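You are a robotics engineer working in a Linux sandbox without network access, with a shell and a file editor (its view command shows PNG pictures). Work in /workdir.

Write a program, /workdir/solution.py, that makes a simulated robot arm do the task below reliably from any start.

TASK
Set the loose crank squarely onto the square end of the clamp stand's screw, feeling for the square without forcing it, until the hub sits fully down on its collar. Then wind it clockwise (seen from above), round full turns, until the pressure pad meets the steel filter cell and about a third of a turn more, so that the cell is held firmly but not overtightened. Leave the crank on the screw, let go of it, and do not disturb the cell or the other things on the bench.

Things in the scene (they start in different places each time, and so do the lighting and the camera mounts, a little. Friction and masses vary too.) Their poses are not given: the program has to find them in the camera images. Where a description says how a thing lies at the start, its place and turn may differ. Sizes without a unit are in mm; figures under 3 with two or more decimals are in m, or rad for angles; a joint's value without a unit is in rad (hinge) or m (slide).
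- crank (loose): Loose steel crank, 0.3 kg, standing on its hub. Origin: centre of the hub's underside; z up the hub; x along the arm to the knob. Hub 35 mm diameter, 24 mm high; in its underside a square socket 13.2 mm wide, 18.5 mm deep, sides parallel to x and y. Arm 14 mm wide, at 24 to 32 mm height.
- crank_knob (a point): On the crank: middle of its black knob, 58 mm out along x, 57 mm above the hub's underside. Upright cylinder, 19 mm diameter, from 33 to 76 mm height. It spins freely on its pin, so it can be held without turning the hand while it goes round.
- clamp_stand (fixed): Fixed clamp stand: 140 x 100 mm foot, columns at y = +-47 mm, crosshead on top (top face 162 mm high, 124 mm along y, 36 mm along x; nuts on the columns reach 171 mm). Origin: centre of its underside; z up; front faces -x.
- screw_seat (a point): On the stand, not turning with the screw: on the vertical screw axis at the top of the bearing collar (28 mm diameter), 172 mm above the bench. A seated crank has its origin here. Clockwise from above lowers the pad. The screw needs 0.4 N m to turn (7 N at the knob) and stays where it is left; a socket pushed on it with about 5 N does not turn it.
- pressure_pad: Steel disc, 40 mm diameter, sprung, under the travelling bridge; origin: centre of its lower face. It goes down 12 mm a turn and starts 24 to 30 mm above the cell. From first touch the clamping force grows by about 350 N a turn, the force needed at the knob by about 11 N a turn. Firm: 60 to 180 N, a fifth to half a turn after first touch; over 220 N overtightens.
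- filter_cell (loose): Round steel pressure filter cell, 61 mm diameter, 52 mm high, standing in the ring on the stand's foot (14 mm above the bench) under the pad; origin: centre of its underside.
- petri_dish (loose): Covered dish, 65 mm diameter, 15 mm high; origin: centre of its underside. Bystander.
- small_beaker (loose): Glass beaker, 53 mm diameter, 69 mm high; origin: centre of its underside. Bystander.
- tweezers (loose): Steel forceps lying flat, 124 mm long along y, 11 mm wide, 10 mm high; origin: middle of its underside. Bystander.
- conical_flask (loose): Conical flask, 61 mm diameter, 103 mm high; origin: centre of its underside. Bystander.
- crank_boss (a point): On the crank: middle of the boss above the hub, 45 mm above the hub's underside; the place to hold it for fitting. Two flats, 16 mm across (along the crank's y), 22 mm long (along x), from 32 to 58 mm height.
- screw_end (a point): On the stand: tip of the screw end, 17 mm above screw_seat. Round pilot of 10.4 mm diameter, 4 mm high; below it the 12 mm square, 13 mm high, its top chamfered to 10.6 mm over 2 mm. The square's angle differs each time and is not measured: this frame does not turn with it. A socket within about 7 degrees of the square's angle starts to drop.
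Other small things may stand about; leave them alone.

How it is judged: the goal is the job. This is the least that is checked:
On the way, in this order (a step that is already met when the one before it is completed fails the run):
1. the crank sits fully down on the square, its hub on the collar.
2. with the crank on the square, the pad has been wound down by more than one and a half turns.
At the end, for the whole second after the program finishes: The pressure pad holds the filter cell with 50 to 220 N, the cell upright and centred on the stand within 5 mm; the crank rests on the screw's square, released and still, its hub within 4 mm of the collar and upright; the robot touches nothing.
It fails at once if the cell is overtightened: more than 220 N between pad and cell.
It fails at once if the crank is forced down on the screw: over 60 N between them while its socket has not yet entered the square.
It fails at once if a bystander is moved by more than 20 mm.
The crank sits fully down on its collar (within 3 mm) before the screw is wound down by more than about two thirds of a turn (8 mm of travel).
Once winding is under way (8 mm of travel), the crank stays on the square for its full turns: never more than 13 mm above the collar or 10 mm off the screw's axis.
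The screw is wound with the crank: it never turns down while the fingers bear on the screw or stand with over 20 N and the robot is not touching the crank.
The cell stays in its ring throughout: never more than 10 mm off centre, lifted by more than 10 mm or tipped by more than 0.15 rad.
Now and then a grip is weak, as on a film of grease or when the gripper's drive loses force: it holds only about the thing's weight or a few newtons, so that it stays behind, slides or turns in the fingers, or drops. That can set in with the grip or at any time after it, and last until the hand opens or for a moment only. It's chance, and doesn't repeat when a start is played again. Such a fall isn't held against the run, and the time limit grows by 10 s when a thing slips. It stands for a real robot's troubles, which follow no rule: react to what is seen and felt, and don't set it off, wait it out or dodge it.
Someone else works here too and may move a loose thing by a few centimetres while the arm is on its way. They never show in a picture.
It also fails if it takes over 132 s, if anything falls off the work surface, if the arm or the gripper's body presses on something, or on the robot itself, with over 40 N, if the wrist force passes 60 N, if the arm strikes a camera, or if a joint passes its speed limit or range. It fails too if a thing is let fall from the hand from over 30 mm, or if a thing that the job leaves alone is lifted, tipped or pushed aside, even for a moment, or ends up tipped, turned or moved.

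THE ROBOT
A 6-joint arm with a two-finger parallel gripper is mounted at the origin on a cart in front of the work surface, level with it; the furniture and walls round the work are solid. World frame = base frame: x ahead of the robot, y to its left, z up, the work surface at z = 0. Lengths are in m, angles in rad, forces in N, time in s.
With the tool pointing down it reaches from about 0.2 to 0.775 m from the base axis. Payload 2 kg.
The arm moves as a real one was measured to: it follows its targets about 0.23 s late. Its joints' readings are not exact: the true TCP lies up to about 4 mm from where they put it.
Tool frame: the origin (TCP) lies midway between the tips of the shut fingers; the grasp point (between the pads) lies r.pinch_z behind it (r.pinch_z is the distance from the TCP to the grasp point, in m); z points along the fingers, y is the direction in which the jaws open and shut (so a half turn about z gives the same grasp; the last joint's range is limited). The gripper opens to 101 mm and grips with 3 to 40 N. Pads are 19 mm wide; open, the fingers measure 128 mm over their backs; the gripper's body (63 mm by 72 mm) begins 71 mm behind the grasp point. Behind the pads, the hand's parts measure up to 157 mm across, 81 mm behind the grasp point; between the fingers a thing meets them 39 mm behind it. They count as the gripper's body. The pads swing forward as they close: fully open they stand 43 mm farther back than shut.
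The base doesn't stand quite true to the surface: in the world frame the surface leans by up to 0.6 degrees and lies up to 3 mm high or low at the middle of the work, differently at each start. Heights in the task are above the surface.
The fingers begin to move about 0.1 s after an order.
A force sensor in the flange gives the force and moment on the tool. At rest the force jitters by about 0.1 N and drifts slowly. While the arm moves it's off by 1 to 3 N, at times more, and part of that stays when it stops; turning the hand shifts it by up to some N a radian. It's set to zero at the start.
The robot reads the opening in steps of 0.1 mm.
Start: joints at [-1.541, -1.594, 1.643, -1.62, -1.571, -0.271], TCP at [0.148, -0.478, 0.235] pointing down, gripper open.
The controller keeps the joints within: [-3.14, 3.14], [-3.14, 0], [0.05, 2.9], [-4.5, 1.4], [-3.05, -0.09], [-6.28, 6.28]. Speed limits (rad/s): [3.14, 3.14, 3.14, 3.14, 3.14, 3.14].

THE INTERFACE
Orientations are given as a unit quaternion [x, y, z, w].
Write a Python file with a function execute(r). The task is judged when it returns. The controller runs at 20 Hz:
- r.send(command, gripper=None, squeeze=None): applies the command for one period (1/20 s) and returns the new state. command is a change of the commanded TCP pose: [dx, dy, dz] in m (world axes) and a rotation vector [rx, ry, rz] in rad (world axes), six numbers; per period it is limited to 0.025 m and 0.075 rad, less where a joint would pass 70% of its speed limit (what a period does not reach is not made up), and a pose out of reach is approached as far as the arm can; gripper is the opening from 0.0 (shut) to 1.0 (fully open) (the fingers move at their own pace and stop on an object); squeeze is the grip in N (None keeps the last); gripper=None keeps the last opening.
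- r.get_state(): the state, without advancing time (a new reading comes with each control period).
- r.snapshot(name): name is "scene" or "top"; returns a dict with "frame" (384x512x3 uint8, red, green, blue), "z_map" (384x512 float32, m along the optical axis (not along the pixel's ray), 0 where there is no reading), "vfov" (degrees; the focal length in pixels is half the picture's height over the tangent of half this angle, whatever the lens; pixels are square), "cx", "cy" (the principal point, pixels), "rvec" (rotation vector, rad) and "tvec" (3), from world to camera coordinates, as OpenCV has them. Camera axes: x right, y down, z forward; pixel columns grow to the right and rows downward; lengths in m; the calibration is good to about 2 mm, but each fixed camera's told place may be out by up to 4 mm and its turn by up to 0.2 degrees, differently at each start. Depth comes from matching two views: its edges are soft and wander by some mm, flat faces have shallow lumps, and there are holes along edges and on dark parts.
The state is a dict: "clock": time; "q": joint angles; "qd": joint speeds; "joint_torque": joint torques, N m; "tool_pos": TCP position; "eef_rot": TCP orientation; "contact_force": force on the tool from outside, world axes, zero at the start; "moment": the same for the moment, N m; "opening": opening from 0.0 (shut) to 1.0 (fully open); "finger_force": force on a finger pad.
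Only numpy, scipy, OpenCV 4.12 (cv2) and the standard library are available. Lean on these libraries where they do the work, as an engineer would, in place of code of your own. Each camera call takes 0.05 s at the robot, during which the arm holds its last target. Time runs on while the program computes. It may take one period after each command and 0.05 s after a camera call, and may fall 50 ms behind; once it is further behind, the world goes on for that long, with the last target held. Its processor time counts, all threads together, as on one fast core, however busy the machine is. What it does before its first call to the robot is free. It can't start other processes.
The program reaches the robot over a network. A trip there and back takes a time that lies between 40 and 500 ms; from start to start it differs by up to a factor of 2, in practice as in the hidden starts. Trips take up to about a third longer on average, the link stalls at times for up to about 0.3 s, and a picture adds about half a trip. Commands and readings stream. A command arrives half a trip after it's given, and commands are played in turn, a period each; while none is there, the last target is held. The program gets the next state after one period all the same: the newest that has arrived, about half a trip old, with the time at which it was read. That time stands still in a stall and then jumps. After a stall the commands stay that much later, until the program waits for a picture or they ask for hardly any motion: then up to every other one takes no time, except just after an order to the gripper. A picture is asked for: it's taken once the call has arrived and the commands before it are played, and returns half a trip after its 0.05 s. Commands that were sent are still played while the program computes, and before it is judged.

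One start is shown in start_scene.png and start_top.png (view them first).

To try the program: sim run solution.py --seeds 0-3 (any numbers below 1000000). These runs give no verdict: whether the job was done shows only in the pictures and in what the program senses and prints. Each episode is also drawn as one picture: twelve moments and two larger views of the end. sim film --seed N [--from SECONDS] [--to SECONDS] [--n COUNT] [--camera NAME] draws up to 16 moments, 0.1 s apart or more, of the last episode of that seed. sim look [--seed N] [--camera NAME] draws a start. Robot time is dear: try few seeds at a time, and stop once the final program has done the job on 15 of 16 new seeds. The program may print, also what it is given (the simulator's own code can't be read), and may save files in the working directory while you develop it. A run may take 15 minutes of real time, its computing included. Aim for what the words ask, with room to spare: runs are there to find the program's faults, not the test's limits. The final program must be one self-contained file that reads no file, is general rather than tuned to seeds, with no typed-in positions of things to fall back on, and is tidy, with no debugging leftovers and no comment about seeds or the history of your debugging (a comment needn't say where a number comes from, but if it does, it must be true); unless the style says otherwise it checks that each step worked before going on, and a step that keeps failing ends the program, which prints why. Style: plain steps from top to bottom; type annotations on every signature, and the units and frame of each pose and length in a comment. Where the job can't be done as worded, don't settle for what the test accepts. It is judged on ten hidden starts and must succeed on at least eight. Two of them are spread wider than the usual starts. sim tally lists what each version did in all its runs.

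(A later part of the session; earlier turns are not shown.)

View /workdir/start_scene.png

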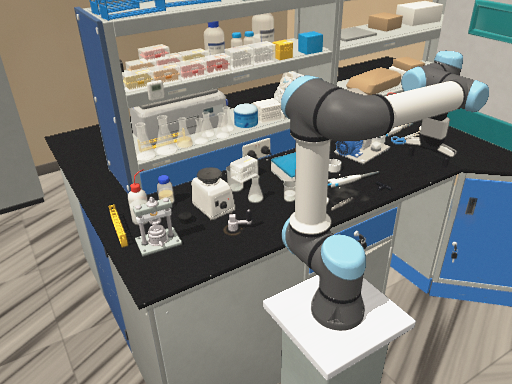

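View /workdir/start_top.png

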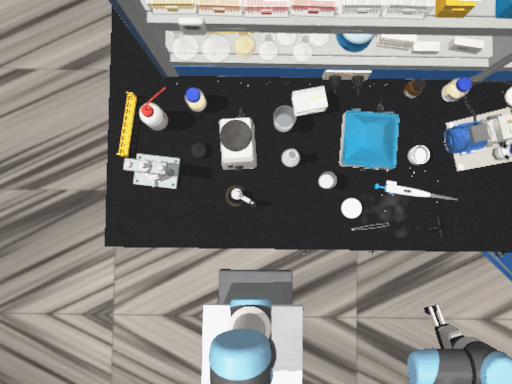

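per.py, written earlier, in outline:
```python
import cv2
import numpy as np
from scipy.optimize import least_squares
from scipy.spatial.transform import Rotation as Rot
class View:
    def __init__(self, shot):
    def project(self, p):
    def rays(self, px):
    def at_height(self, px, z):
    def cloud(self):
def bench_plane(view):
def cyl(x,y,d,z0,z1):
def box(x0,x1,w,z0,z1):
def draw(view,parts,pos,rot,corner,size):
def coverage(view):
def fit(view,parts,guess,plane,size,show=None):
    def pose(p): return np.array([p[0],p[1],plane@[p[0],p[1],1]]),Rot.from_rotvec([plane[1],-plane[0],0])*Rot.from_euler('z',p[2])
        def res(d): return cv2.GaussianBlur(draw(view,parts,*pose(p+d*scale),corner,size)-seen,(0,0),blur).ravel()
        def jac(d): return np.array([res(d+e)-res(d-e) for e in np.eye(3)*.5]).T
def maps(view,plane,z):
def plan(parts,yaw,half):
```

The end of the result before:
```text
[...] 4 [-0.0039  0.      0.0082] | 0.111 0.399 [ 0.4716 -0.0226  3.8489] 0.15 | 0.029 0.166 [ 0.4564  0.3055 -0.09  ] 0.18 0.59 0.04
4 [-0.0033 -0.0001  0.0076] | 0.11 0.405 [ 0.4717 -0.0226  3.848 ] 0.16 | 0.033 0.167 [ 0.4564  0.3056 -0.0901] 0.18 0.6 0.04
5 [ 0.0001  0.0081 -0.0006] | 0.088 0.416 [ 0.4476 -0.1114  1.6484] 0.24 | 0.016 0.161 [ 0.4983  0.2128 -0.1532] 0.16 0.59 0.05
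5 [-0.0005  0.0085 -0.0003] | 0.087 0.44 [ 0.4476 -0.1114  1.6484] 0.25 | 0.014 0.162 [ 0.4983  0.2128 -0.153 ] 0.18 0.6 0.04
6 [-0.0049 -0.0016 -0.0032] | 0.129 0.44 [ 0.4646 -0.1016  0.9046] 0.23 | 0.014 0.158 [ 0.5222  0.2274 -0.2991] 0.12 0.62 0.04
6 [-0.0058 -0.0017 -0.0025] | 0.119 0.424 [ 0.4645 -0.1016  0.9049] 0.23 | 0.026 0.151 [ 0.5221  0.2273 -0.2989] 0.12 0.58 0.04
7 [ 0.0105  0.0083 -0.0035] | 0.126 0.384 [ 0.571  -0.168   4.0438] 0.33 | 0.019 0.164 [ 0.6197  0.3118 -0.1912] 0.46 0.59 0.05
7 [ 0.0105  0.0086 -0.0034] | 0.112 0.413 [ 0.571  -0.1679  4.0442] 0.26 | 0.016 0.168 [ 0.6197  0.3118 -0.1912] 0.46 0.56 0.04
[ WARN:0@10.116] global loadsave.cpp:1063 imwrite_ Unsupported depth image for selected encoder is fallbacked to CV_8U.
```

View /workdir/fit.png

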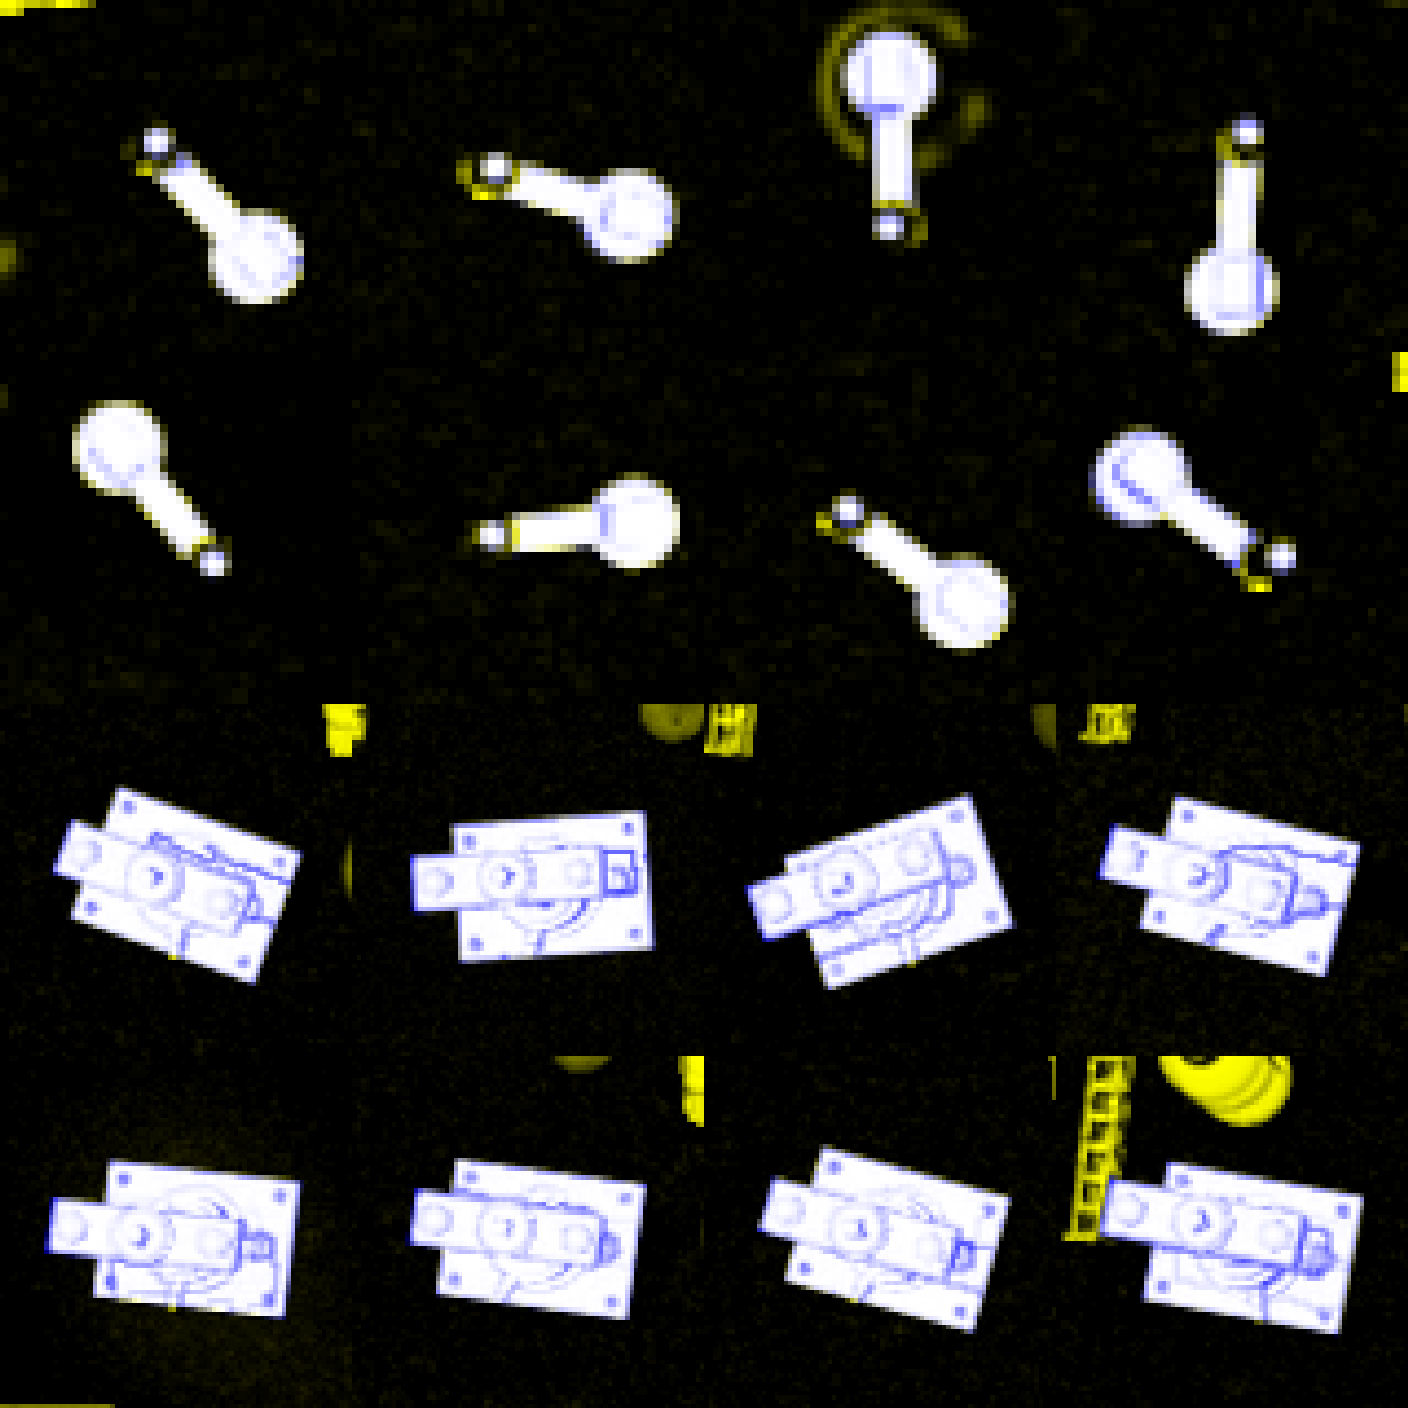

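```bash
cd /workdir; sed '/^if __name__/,$d' per.py > e1.py; cat >> e1.py <<'E'
import pickle
def down(yaw): return Rot.from_euler('z',yaw)*Rot.from_euler('x',np.pi)
class Arm:
    def __init__(s,r):
        s.r=r;s.s=r.get_state();s.pos=s.s['tool_pos'].copy();s.rot=Rot.from_quat(s.s['eef_rot']);s.log=[];s.tag=''
    def step(s,pos=None,rot=None,**k):
        pos=s.pos if pos is None else np.array(pos);rot=s.rot if rot is None else rot
        s.s=s.r.send(np.r_[pos-s.pos,(rot*s.rot.inv()).as_rotvec()],**k);s.pos=pos;s.rot=rot
        s.log.append(dict(s.s,cmd=pos,crot=rot.as_quat(),tag=s.tag))
    def wait(s,t,**k):
        for i in range(int(t*20)): s.step(**k)
    def move(s,pos,rot=None,v=.25,w=1.):
        rot=s.rot if rot is None else rot
        p0,r0=s.pos,s.rot;dr=(rot*r0.inv()).as_rotvec();d=np.array(pos)-p0
        n=int(20*max(np.linalg.norm(d)/v,np.linalg.norm(dr)/w,.4))
        for i in range(1,n+1):
            u=.5-.5*np.cos(np.pi*i/n);s.step(p0+d*u,Rot.from_rotvec(dr*u)*r0)
def execute(r):
    a=Arm(r);shots=[]
    v=View(r.snapshot('top'));pl=bench_plane(v)
    c=search(v,pl,CRANK,.035,28,np.radians(np.arange(0,360,12)),1,.04)
    s=search(v,pl,[(box(-18,18,124,146,162),1)],.162,26,np.radians(np.arange(-90,90,10)),0,.15)
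    pc,ec=fit(v,CRANK,c[0][1:4],pl,44);ps,es=fit(v,STAND,s[0][1:4],pl,80)
    print(pc,ps,pl)
    def snap(): 
        a.wait(.6);shots.append((r.snapshot('top'),r.snapshot('scene'),r.get_state()))
    zc=pl@[*pc[:2],1];zs=pl@[*ps[:2],1]
    a.step(gripper=.5,squeeze=40)
    a.tag='go';a.move([*pc[:2],.22],down(pc[2]),w=.9);snap()
    a.move([*pc[:2],zc+.09]);snap()
    a.move([*pc[:2],zc+.033],v=.06);a.wait(.4)
    a.tag='grip';a.wait(1.5,gripper=0.)
    a.tag='lift';a.move([*pc[:2],.25],v=.15);a.wait(.5)
    a.tag='carry';a.move([*ps[:2],zs+.189+.033+.015],down(-2.2),w=.8);snap()
    for y in(-1.57,-.8,0,.6):
        a.tag='yaw';a.move(a.pos,down(y));snap()
    a.move(a.pos+[.005,0,0],down(-.8));a.wait(1);f0=a.s['contact_force'];a.tag='touch'
    while a.s['contact_force'][2]-f0[2]<3 and a.pos[2]>.2: a.step(a.pos-[0,0,.0002])
    a.wait(1.5);snap()
    a.tag='slide'
    for i in range(60): a.step(a.pos-[.00015,0,0])
    a.wait(1)
    pickle.dump((a.log,shots,pc,ps,pl),open('data/e1.pkl','wb'))
E
sim run e1.py --seeds 0; ls pics
```

```text
seed 0: ran (39.48 s, 0.58 s of it while the program computed)
  peaks (forces smoothed over 0.04 s; joint_speed as a share of its limit): {'wrist_N': 23.35, 'joint_speed': 0.47}
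  printed:
    [ 0.49222138 -0.06677898  0.76365001] [ 0.49192852  0.2072472  -0.34223134] [0.00166165 0.00531484 0.00367721]
seed 0 drawn, picture: /workdir/pics/film_9_0.png
1 run
film_9_0.png
```

View /workdir/pics/film_9_0.png

```bash
cd /workdir; python3 -c "import matplotlib; print(1)"; cat > a1.py <<'E'
import pickle
from per import *
np.set_printoptions(precision=2,suppress=True,linewidth=200)
log,shots,pc,ps,pl=pickle.load(open('data/e1.pkl','rb'))
for i,s in enumerate(log):
    if i%(10 if s['tag'] in('go','carry','yaw') else 4)==0: print(s['tag'],round(s['clock'],2),s['cmd']*1e3,(s['tool_pos']-s['cmd'])*1e3,s['contact_force'],s['moment']*1e3,round(s['opening']*101,1),round(s['finger_force'],1))
rows=[]
for t,sc,st in shots:
    col=[]
    for sh in(t,sc):
        c=np.int32(View(sh).project(st['tool_pos']));col.append(cv2.resize(sh['frame'][c[1]-45:c[1]+45,c[0]-45:c[0]+45,::-1],None,fx=4,fy=4,interpolation=cv2.INTER_NEAREST))
    rows.append(np.vstack(col))
cv2.imwrite('o.png',np.vstack([np.hstack(rows[:4]),np.hstack(rows[4:])]))
E
python3 a1.py
```

View /workdir/o.png

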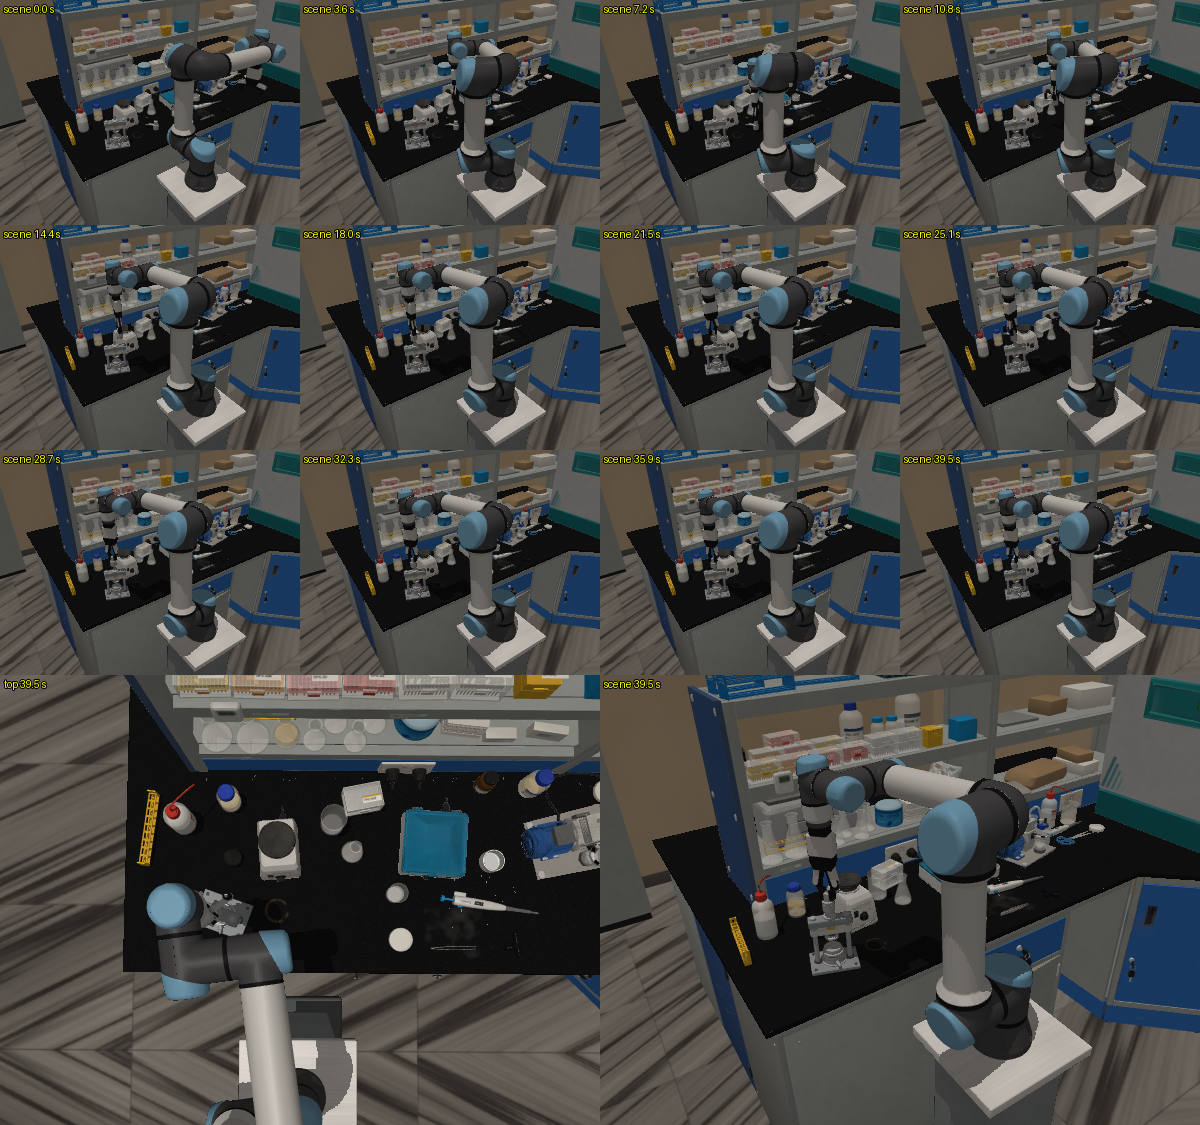

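```text
 0.91 [ 148.14 -477.54  234.99] [0. 0. 0.] [ 0.14 -0.05  0.1 ] [-0.23 11.81 13.42] 101.0 0.0
go 1.41 [ 188.39 -429.49  233.24] [-38.36 -45.79   1.63] [-0.41  0.58 -0.53] [-43.5   55.33   1.06] 82.9 0.0
go 1.91 [ 290.31 -307.82  228.8 ] [ -91.65 -110.81    4.18] [-1.28 -1.09  0.31] [-46.16 114.91   6.63] 50.5 0.0
go 2.41 [ 406.2  -169.47  223.75] [-102.45 -126.39    4.68] [-3.2  -1.36 -0.57] [-43.16 168.25  31.98] 50.5 0.0
go 2.91 [481.85 -79.17 220.45] [-66.47 -82.93   3.17] [-5.17 -5.03 -0.53] [-104.09  180.77   57.03] 50.5 0.0
go 3.41 [492.22 -66.78 220.  ] [ -9.5  -12.12   0.51] [-7.03 -6.33  0.37] [-127.82  160.49   80.51] 50.5 0.0
go 4.68 [492.22 -66.78 194.06] [ 0.    0.   25.94] [-6.52 -6.61  0.24] [-219.46  200.36   90.5 ] 50.5 0.0
go 5.18 [492.22 -66.78  94.14] [ 1.53 -0.64 74.78] [-6.05 -8.96 -0.53] [-221.99  200.28   86.37] 50.5 0.0
go 6.45 [492.22 -66.78  93.75] [0.01 0.   0.39] [-5.92 -6.19  0.13] [-203.99  193.09   72.46] 50.5 0.0
go 6.95 [492.22 -66.78  58.64] [ 0.09 -0.03 32.07] [-6.28 -6.22  1.06] [-210.15  200.67   80.97] 50.5 0.0
go 7.45 [492.22 -66.78  37.14] [ 0.12 -0.05 17.29] [-6.11 -5.55  0.15] [-226.95  192.79   87.62] 50.5 0.0
grip 7.85 [492.22 -66.78  37.14] [-0.02  0.    1.02] [-5.7  -6.27  0.2 ] [-196.97  188.38   80.25] 50.5 0.0
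grip 8.05 [492.22 -66.78  37.14] [-0.    0.01  0.18] [-5.68 -5.91  0.03] [-201.36  199.65   77.77] 50.5 0.0
grip 8.25 [492.22 -66.78  37.14] [-0.    0.01  0.03] [-5.69 -6.39  0.47] [-207.31  191.07   82.17] 29.5 0.0
grip 8.45 [492.22 -66.78  37.14] [ 0.29 -0.14  0.37] [-6.6  -5.99  5.99] [-162.78  466.68   74.43] 14.8 35.0
grip 8.64 [492.22 -66.78  37.14] [ 0.29 -0.14  0.37] [-6.91 -6.23  5.67] [-166.89  449.53   82.26] 14.8 35.0
grip 8.85 [492.22 -66.78  37.14] [ 0.29 -0.14  0.37] [-6.57 -6.17  5.61] [-160.78  461.81   77.36] 14.8 35.0
grip 9.05 [492.22 -66.78  37.14] [ 0.28 -0.14  0.36] [-6.69 -6.34  5.58] [-163.64  462.07   67.39] 14.8 35.0
grip 9.25 [492.22 -66.78  37.14] [ 0.28 -0.15  0.36] [-6.8  -6.13  5.84] [-162.06  456.98   81.11] 14.8 35.0
lift 9.45 [492.22 -66.78  47.68] [  0.28  -0.14 -10.17] [-6.65 -6.18  5.56] [-161.18  457.87   77.52] 14.8 35.0
lift 9.65 [492.22 -66.78  77.21] [  0.03  -0.02 -39.56] [-5.77 -6.86 -2.83] [-215.3   205.62   88.1 ] 14.8 34.8
lift 9.84 [492.22 -66.78 119.89] [ -0.35   0.15 -77.72] [-5.86 -6.2  -3.37] [-214.74  200.85   86.73] 14.8 34.9
lift 10.05 [492.22 -66.78 167.25] [  -0.1     0.03 -104.35] [-6.13 -4.95 -4.63] [-212.45  201.91   86.61] 14.8 34.9
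lift 10.25 [492.22 -66.78 209.93] [   0.42   -0.18 -111.65] [-7.99 -5.7  -3.66] [-219.66  201.81   72.04] 14.8 34.9
lift 10.45 [492.22 -66.78 239.46] [  0.86  -0.36 -96.99] [-6.41 -5.13 -4.37] [-218.66  193.     70.8 ] 14.8 34.9
lift 10.65 [492.22 -66.78 250.  ] [  0.93  -0.39 -63.13] [-5.08 -7.37 -2.08] [-217.98  199.33   79.72] 14.8 34.9
lift 10.84 [492.22 -66.78 250.  ] [  0.66  -0.28 -28.58] [-6.23 -7.21 -4.14] [-209.85  206.52   85.97] 14.8 34.9
lift 11.05 [492.22 -66.78 250.  ] [ 0.24 -0.1  -7.31] [-4.93 -6.11 -2.89] [-234.63  210.02   90.22] 14.8 34.9
carry 11.44 [492.22 -62.36 249.88] [-0.12 -4.37 -0.42] [-6.2  -6.54 -4.  ] [-218.9   225.1    80.65] 14.8 34.9
carry 11.95 [492.19 -36.37 249.18] [ -0.1  -23.72   0.35] [-4.64 -6.95 -3.82] [-246.6   191.1    72.19] 14.8 34.8
carry 12.45 [492.14   8.55 247.96] [ -0.02 -40.84   0.82] [-7.83 -4.56 -2.03] [-174.29  216.05   59.63] 14.8 34.8
carry 12.95 [492.08  64.42 246.46] [  0.09 -50.75   1.09] [-5.44 -3.49 -2.25] [-94.96 184.04  49.8 ] 14.8 34.8
carry 13.45 [492.02 121.32 244.92] [  0.14 -51.66   1.12] [-3.17  1.07 -1.22] [ 1.12 98.96  6.64] 14.8 34.8
carry 13.95 [491.97 169.15 243.63] [  0.11 -43.4    0.91] [-1.78 -0.47 -2.37] [31.5  -8.04  4.91] 14.8 34.8
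carry 14.45 [491.94 199.42 242.81] [  0.   -27.41   0.46] [ 2.23 -0.93 -3.89] [ 11.82 -97.94   4.99] 14.8 34.8
carry 14.95 [491.93 207.25 242.6 ] [-0.11 -7.03 -0.11] [ 2.9  -2.73 -3.53] [ -29.46 -124.38   -9.88] 14.8 34.8
carry 15.44 [491.93 207.25 242.6 ] [-0.15 -0.2  -0.29] [ 3.44 -3.08 -3.2 ] [ -81.1  -142.14   13.58] 14.8 34.9
yaw 16.72 [491.93 207.25 242.6 ] [-0.15 -0.01 -0.29] [ 3.24 -1.86 -3.34] [ -58.58 -129.91    0.78] 14.8 34.9
yaw 17.23 [491.93 207.25 242.6 ] [-0.15 -0.01 -0.3 ] [ 2.05 -1.4  -3.6 ] [ -8.02 -79.04   1.42] 14.8 35.0
yaw 18.52 [491.93 207.25 242.6 ] [-0.15 -0.02 -0.3 ] [ 1.11 -1.01 -3.33] [ -2.76 -48.49  -9.86] 14.8 35.0
yaw 19.01 [491.93 207.25 242.6 ] [-0.15 -0.02 -0.3 ] [-0.64 -1.1  -4.12] [33.95  3.02  0.45] 14.8 35.0
yaw 19.52 [491.93 207.25 242.6 ] [-0.16 -0.02 -0.3 ] [-1.94 -0.53 -3.18] [18.98 72.55 10.02] 14.8 35.0
yaw 20.81 [491.93 207.25 242.6 ] [-0.16 -0.02 -0.3 ] [-3.15 -0.39 -3.03] [26.2  90.41 -7.41] 14.8 35.0
yaw 21.3 [491.93 207.25 242.6 ] [-0.16 -0.02 -0.3 ] [-5.2  -0.21 -3.73] [-34.21 181.23  37.79] 14.8 35.0
yaw 22.59 [491.93 207.25 242.6 ] [-0.16 -0.02 -0.3 ] [-5.19 -2.29 -2.85] [-57.07 180.98  40.55] 14.8 35.0
yaw 23.1 [491.93 207.25 242.6 ] [-0.16 -0.02 -0.3 ] [-6.55 -2.13 -2.88] [-93.36 203.79  52.48] 14.8 35.0
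yaw 23.6 [491.93 207.25 242.6 ] [-0.16 -0.02 -0.3 ] [-5.57 -5.35 -3.13] [-181.24  212.09   70.75] 14.8 35.0
yaw 24.87 [492.87 207.25 242.6 ] [-1.08 -0.02 -0.3 ] [-6.19 -5.64 -3.5 ] [-183.61  218.38   72.08] 14.8 35.0
yaw 25.37 [495.51 207.25 242.6 ] [-2.53 -0.02 -0.3 ] [-6.42 -3.89 -2.14] [-122.35  196.55   56.78] 14.8 34.9
yaw 25.86 [496.93 207.25 242.6 ] [-1.43 -0.02 -0.3 ] [-3.75 -0.58 -2.95] [  7.46 154.    41.41] 14.8 34.8
yaw 26.37 [496.93 207.25 242.6 ] [-0.21 -0.01 -0.3 ] [-2.65 -0.64 -3.27] [ 28.14 102.69  11.  ] 14.8 34.9
yaw 26.86 [496.93 207.25 242.6 ] [-0.16 -0.01 -0.3 ] [-2.82 -0.11 -3.26] [22.73 91.14  4.87] 14.8 34.9
touch 26.92 [496.93 207.25 242.2 ] [-0.16 -0.01  0.1 ] [-2.69 -0.19 -3.36] [19.   89.41 15.87] 14.8 34.9
touch 27.16 [496.93 207.25 241.4 ] [-0.16 -0.02  0.9 ] [-2.76 -0.24 -3.4 ] [16.31 97.53 12.27] 14.8 34.9
touch 27.37 [496.93 207.25 240.6 ] [-0.15 -0.01  1.67] [-2.57 -0.23 -3.4 ] [16.11 92.42 10.27] 14.8 34.9
touch 27.57 [496.93 207.25 239.8 ] [-0.15 -0.01  2.  ] [-2.61 -0.14 -2.91] [32.95 93.19 14.89] 14.8 34.9
touch 27.77 [496.93 207.25 239.  ] [-0.16 -0.01  2.07] [-2.43  0.26 -2.99] [20.83 91.78  3.41] 14.8 34.9
touch 27.97 [496.93 207.25 238.2 ] [-0.16 -0.01  2.08] [-2.87 -0.2  -3.29] [25.44 91.76 -0.95] 14.8 34.9
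touch 28.15 [496.93 207.25 237.4 ] [-0.16 -0.02  2.15] [-2.23  0.06 -3.54] [35.03 76.98 17.72] 14.8 34.9
touch 28.35 [496.93 207.25 236.6 ] [-0.16 -0.01  2.16] [-2.58  0.02 -3.07] [32.31 76.8  14.49] 14.8 34.9
touch 28.42 [496.93 207.25 235.8 ] [-0.16 -0.01  2.69] [-2.86  0.32 -2.46] [43.25 84.45  3.87] 14.8 34.9
touch 28.76 [496.93 207.25 235.  ] [-0.16 -0.01  2.12] [-2.17  0.39 -2.75] [26.91 75.99 15.35] 14.8 34.9
touch 28.97 [496.93 207.25 234.2 ] [-0.16 -0.01  2.33] [-1.87  0.44 -2.68] [41.63 71.64 17.04] 14.8 34.9
touch 29.17 [496.93 207.25 233.4 ] [-0.16 -0.01  2.46] [-2.07 -0.19 -2.97] [33.88 77.51  4.01] 14.8 34.9
touch 29.36 [496.93 207.25 232.6 ] [-0.16 -0.01  2.51] [-2.21 -0.06 -2.77] [28.24 64.78 15.93] 14.8 34.9
touch 29.57 [496.93 207.25 231.8 ] [-0.16 -0.02  2.49] [-2.46 -0.04 -2.98] [34.79 86.56  7.99] 14.8 34.9
touch 29.77 [496.93 207.25 231.  ] [-0.16 -0.02  2.49] [-2.15  0.4  -3.11] [33.72 60.69 10.64] 14.8 34.9
touch 29.97 [496.93 207.25 230.2 ] [-0.16 -0.01  2.49] [-2.02  0.72 -2.89] [26.15 78.22 17.1 ] 14.8 34.9
touch 30.15 [496.93 207.25 229.4 ] [-0.16 -0.01  2.55] [-2.48  0.   -2.62] [40.67 71.23  7.52] 14.8 34.9
touch 30.35 [496.93 207.25 228.6 ] [-0.16 -0.01  2.56] [-1.91  0.35 -3.28] [38.26 58.7  15.  ] 14.8 34.9
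touch 30.57 [496.93 207.25 227.8 ] [-0.17 -0.02  2.49] [-2.16 -0.13 -2.73] [19.84 60.1  18.53] 14.8 34.9
touch 30.77 [496.93 207.25 227.  ] [-0.17 -0.02  2.48] [-2.4   0.25 -2.65] [37.48 68.3   0.75] 14.8 34.9
touch 30.97 [496.93 207.25 226.2 ] [-0.17 -0.02  2.48] [-2.21  0.2  -2.72] [42.82 63.13  4.12] 14.8 34.9
touch 31.17 [496.93 207.25 225.8 ] [-0.04 -0.02  2.4 ] [-3.17 -0.32  3.31] [-110.41  498.11   12.61] 14.8 35.8
touch 31.37 [496.93 207.25 225.8 ] [ 0.11 -0.01  2.16] [-4.73 -0.72 10.37] [-286.07 1120.7    13.87] 14.8 36.8
touch 31.57 [496.93 207.25 225.8 ] [0.24 0.01 1.93] [-6.48 -1.21 18.1 ] [-445.51 1859.69    2.42] 14.8 37.7
touch 31.77 [496.93 207.25 225.8 ] [0.37 0.04 1.79] [-6.42 -0.58 21.79] [-406.02 1911.29   11.59] 14.8 38.4
touch 31.97 [496.93 207.25 225.8 ] [0.47 0.05 1.79] [-6.91 -1.19 22.98] [-454.53 2005.56    5.53] 14.8 38.4
touch 32.17 [496.93 207.25 225.8 ] [0.48 0.05 1.78] [-6.82 -0.87 23.3 ] [-468.03 2032.42    8.37] 14.8 38.4
touch 32.37 [496.93 207.25 225.8 ] [0.48 0.05 1.78] [-7.14 -0.95 23.3 ] [-454.74 2049.47    2.39] 14.8 38.4
touch 32.57 [496.93 207.25 225.8 ] [0.48 0.05 1.78] [-7.01 -0.88 23.46] [-478.96 2036.83    9.85] 14.8 38.4
touch 32.76 [496.93 207.25 225.8 ] [0.48 0.06 1.78] [-6.93 -1.13 23.42] [-465.26 2041.06   15.13] 14.8 38.4
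touch 32.97 [496.93 207.25 225.8 ] [0.48 0.04 1.78] [-6.88 -1.14 23.17] [-479.66 2043.17    3.54] 14.8 38.4
touch 33.17 [496.93 207.25 225.8 ] [0.47 0.05 1.78] [-6.69 -1.2  23.32] [-460.27 2037.31    5.43] 14.8 38.4
slide 34.15 [496.33 207.25 225.8 ] [1.08 0.05 1.78] [-6.47 -1.04 23.3 ] [-480.14 2046.84    2.24] 14.8 38.4
slide 34.35 [495.73 207.25 225.8 ] [1.64 0.06 1.78] [-6.12 -1.02 23.07] [-430.45 1871.84    2.37] 14.8 38.5
slide 34.54 [495.13 207.25 225.8 ] [2.01 0.1  1.81] [-4.69 -0.23 22.52] [-299.42 1189.9    13.4 ] 14.8 38.4
slide 34.75 [494.53 207.25 225.8 ] [2.3  0.1  1.85] [-1.8  -0.09 20.92] [-133.62  225.89   15.17] 14.8 38.3
slide 34.95 [493.93 207.25 225.8 ] [2.59 0.11 1.9 ] [ 0.67  0.06 19.52] [   9.52 -718.52   24.41] 14.8 38.1
slide 35.15 [493.33 207.25 225.8 ] [2.8  0.12 1.92] [ 2.24  0.15 18.49] [  100.24 -1266.67    15.07] 14.8 38.0
slide 35.35 [492.73 207.25 225.8 ] [2.74 0.12 1.85] [ 1.52  0.21 18.36] [   47.93 -1083.36    10.47] 14.8 37.9
slide 35.55 [492.13 207.25 225.8 ] [2.7  0.11 1.77] [ 1.39 -0.17 17.03] [  -30.02 -1062.78    15.39] 14.8 37.8
slide 35.75 [491.53 207.25 225.8 ] [2.56 0.09 1.62] [ 1.53  0.25 14.82] [   63.81 -1163.37    29.56] 14.8 37.5
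slide 35.95 [490.93 207.25 225.8 ] [2.15 0.04 1.19] [-3.54  0.82 -2.25] [ 60.53 482.48   8.46] 14.7 35.1
slide 36.13 [490.33 207.25 225.8 ] [ 1.25 -0.02 -0.29] [-1.96 -0.1  -2.55] [ 7.99 10.57  8.5 ] 14.7 35.1
slide 36.33 [489.73 207.25 225.8 ] [ 1.37 -0.12 -0.26] [-0.81 -0.55 -2.73] [-257.11 -318.93    2.54] 14.7 35.1
slide 36.55 [489.13 207.25 225.8 ] [ 1.46 -0.24 -0.21] [ 0.32 -1.2  -2.92] [-517.67 -678.59   16.69] 14.7 35.1
slide 36.75 [488.53 207.25 225.8 ] [ 1.59 -0.36 -0.17] [ 0.7  -2.15 -3.13] [ -793.39 -1027.33    16.19] 14.7 35.1
slide 36.95 [487.93 207.25 225.8 ] [ 1.72 -0.47 -0.12] [ 2.46 -2.39 -2.88] [-1065.85 -1374.96    10.77] 14.7 35.1
slide 37.15 [487.93 207.25 225.8 ] [ 1.25 -0.6  -0.08] [ 2.91 -3.67 -3.06] [-1342.51 -1724.31    17.14] 14.7 35.1
slide 37.35 [487.93 207.25 225.8 ] [ 0.92 -0.66 -0.03] [ 4.58 -3.71 -4.16] [-1369.69 -2396.71     4.17] 14.7 35.0
slide 37.55 [487.93 207.25 225.8 ] [ 0.82 -0.67 -0.02] [ 5.79 -3.93 -4.37] [-1370.87 -2625.21    13.33] 14.7 35.0
slide 37.75 [487.93 207.25 225.8 ] [ 0.81 -0.67 -0.02] [ 5.94 -4.11 -4.42] [-1359.49 -2687.33    17.32] 14.7 35.0
slide 37.93 [487.93 207.25 225.8 ] [ 0.81 -0.67 -0.02] [ 5.61 -3.99 -4.45] [-1366.9  -2689.64    -2.72] 14.7 35.0
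Traceback (most recent call last):
  File "<string>", line 1, in <module>
    import matplotlib; print(1)
    ^^^^^^^^^^^^^^^^^
ModuleNotFoundError: No module named 'matplotlib'
```

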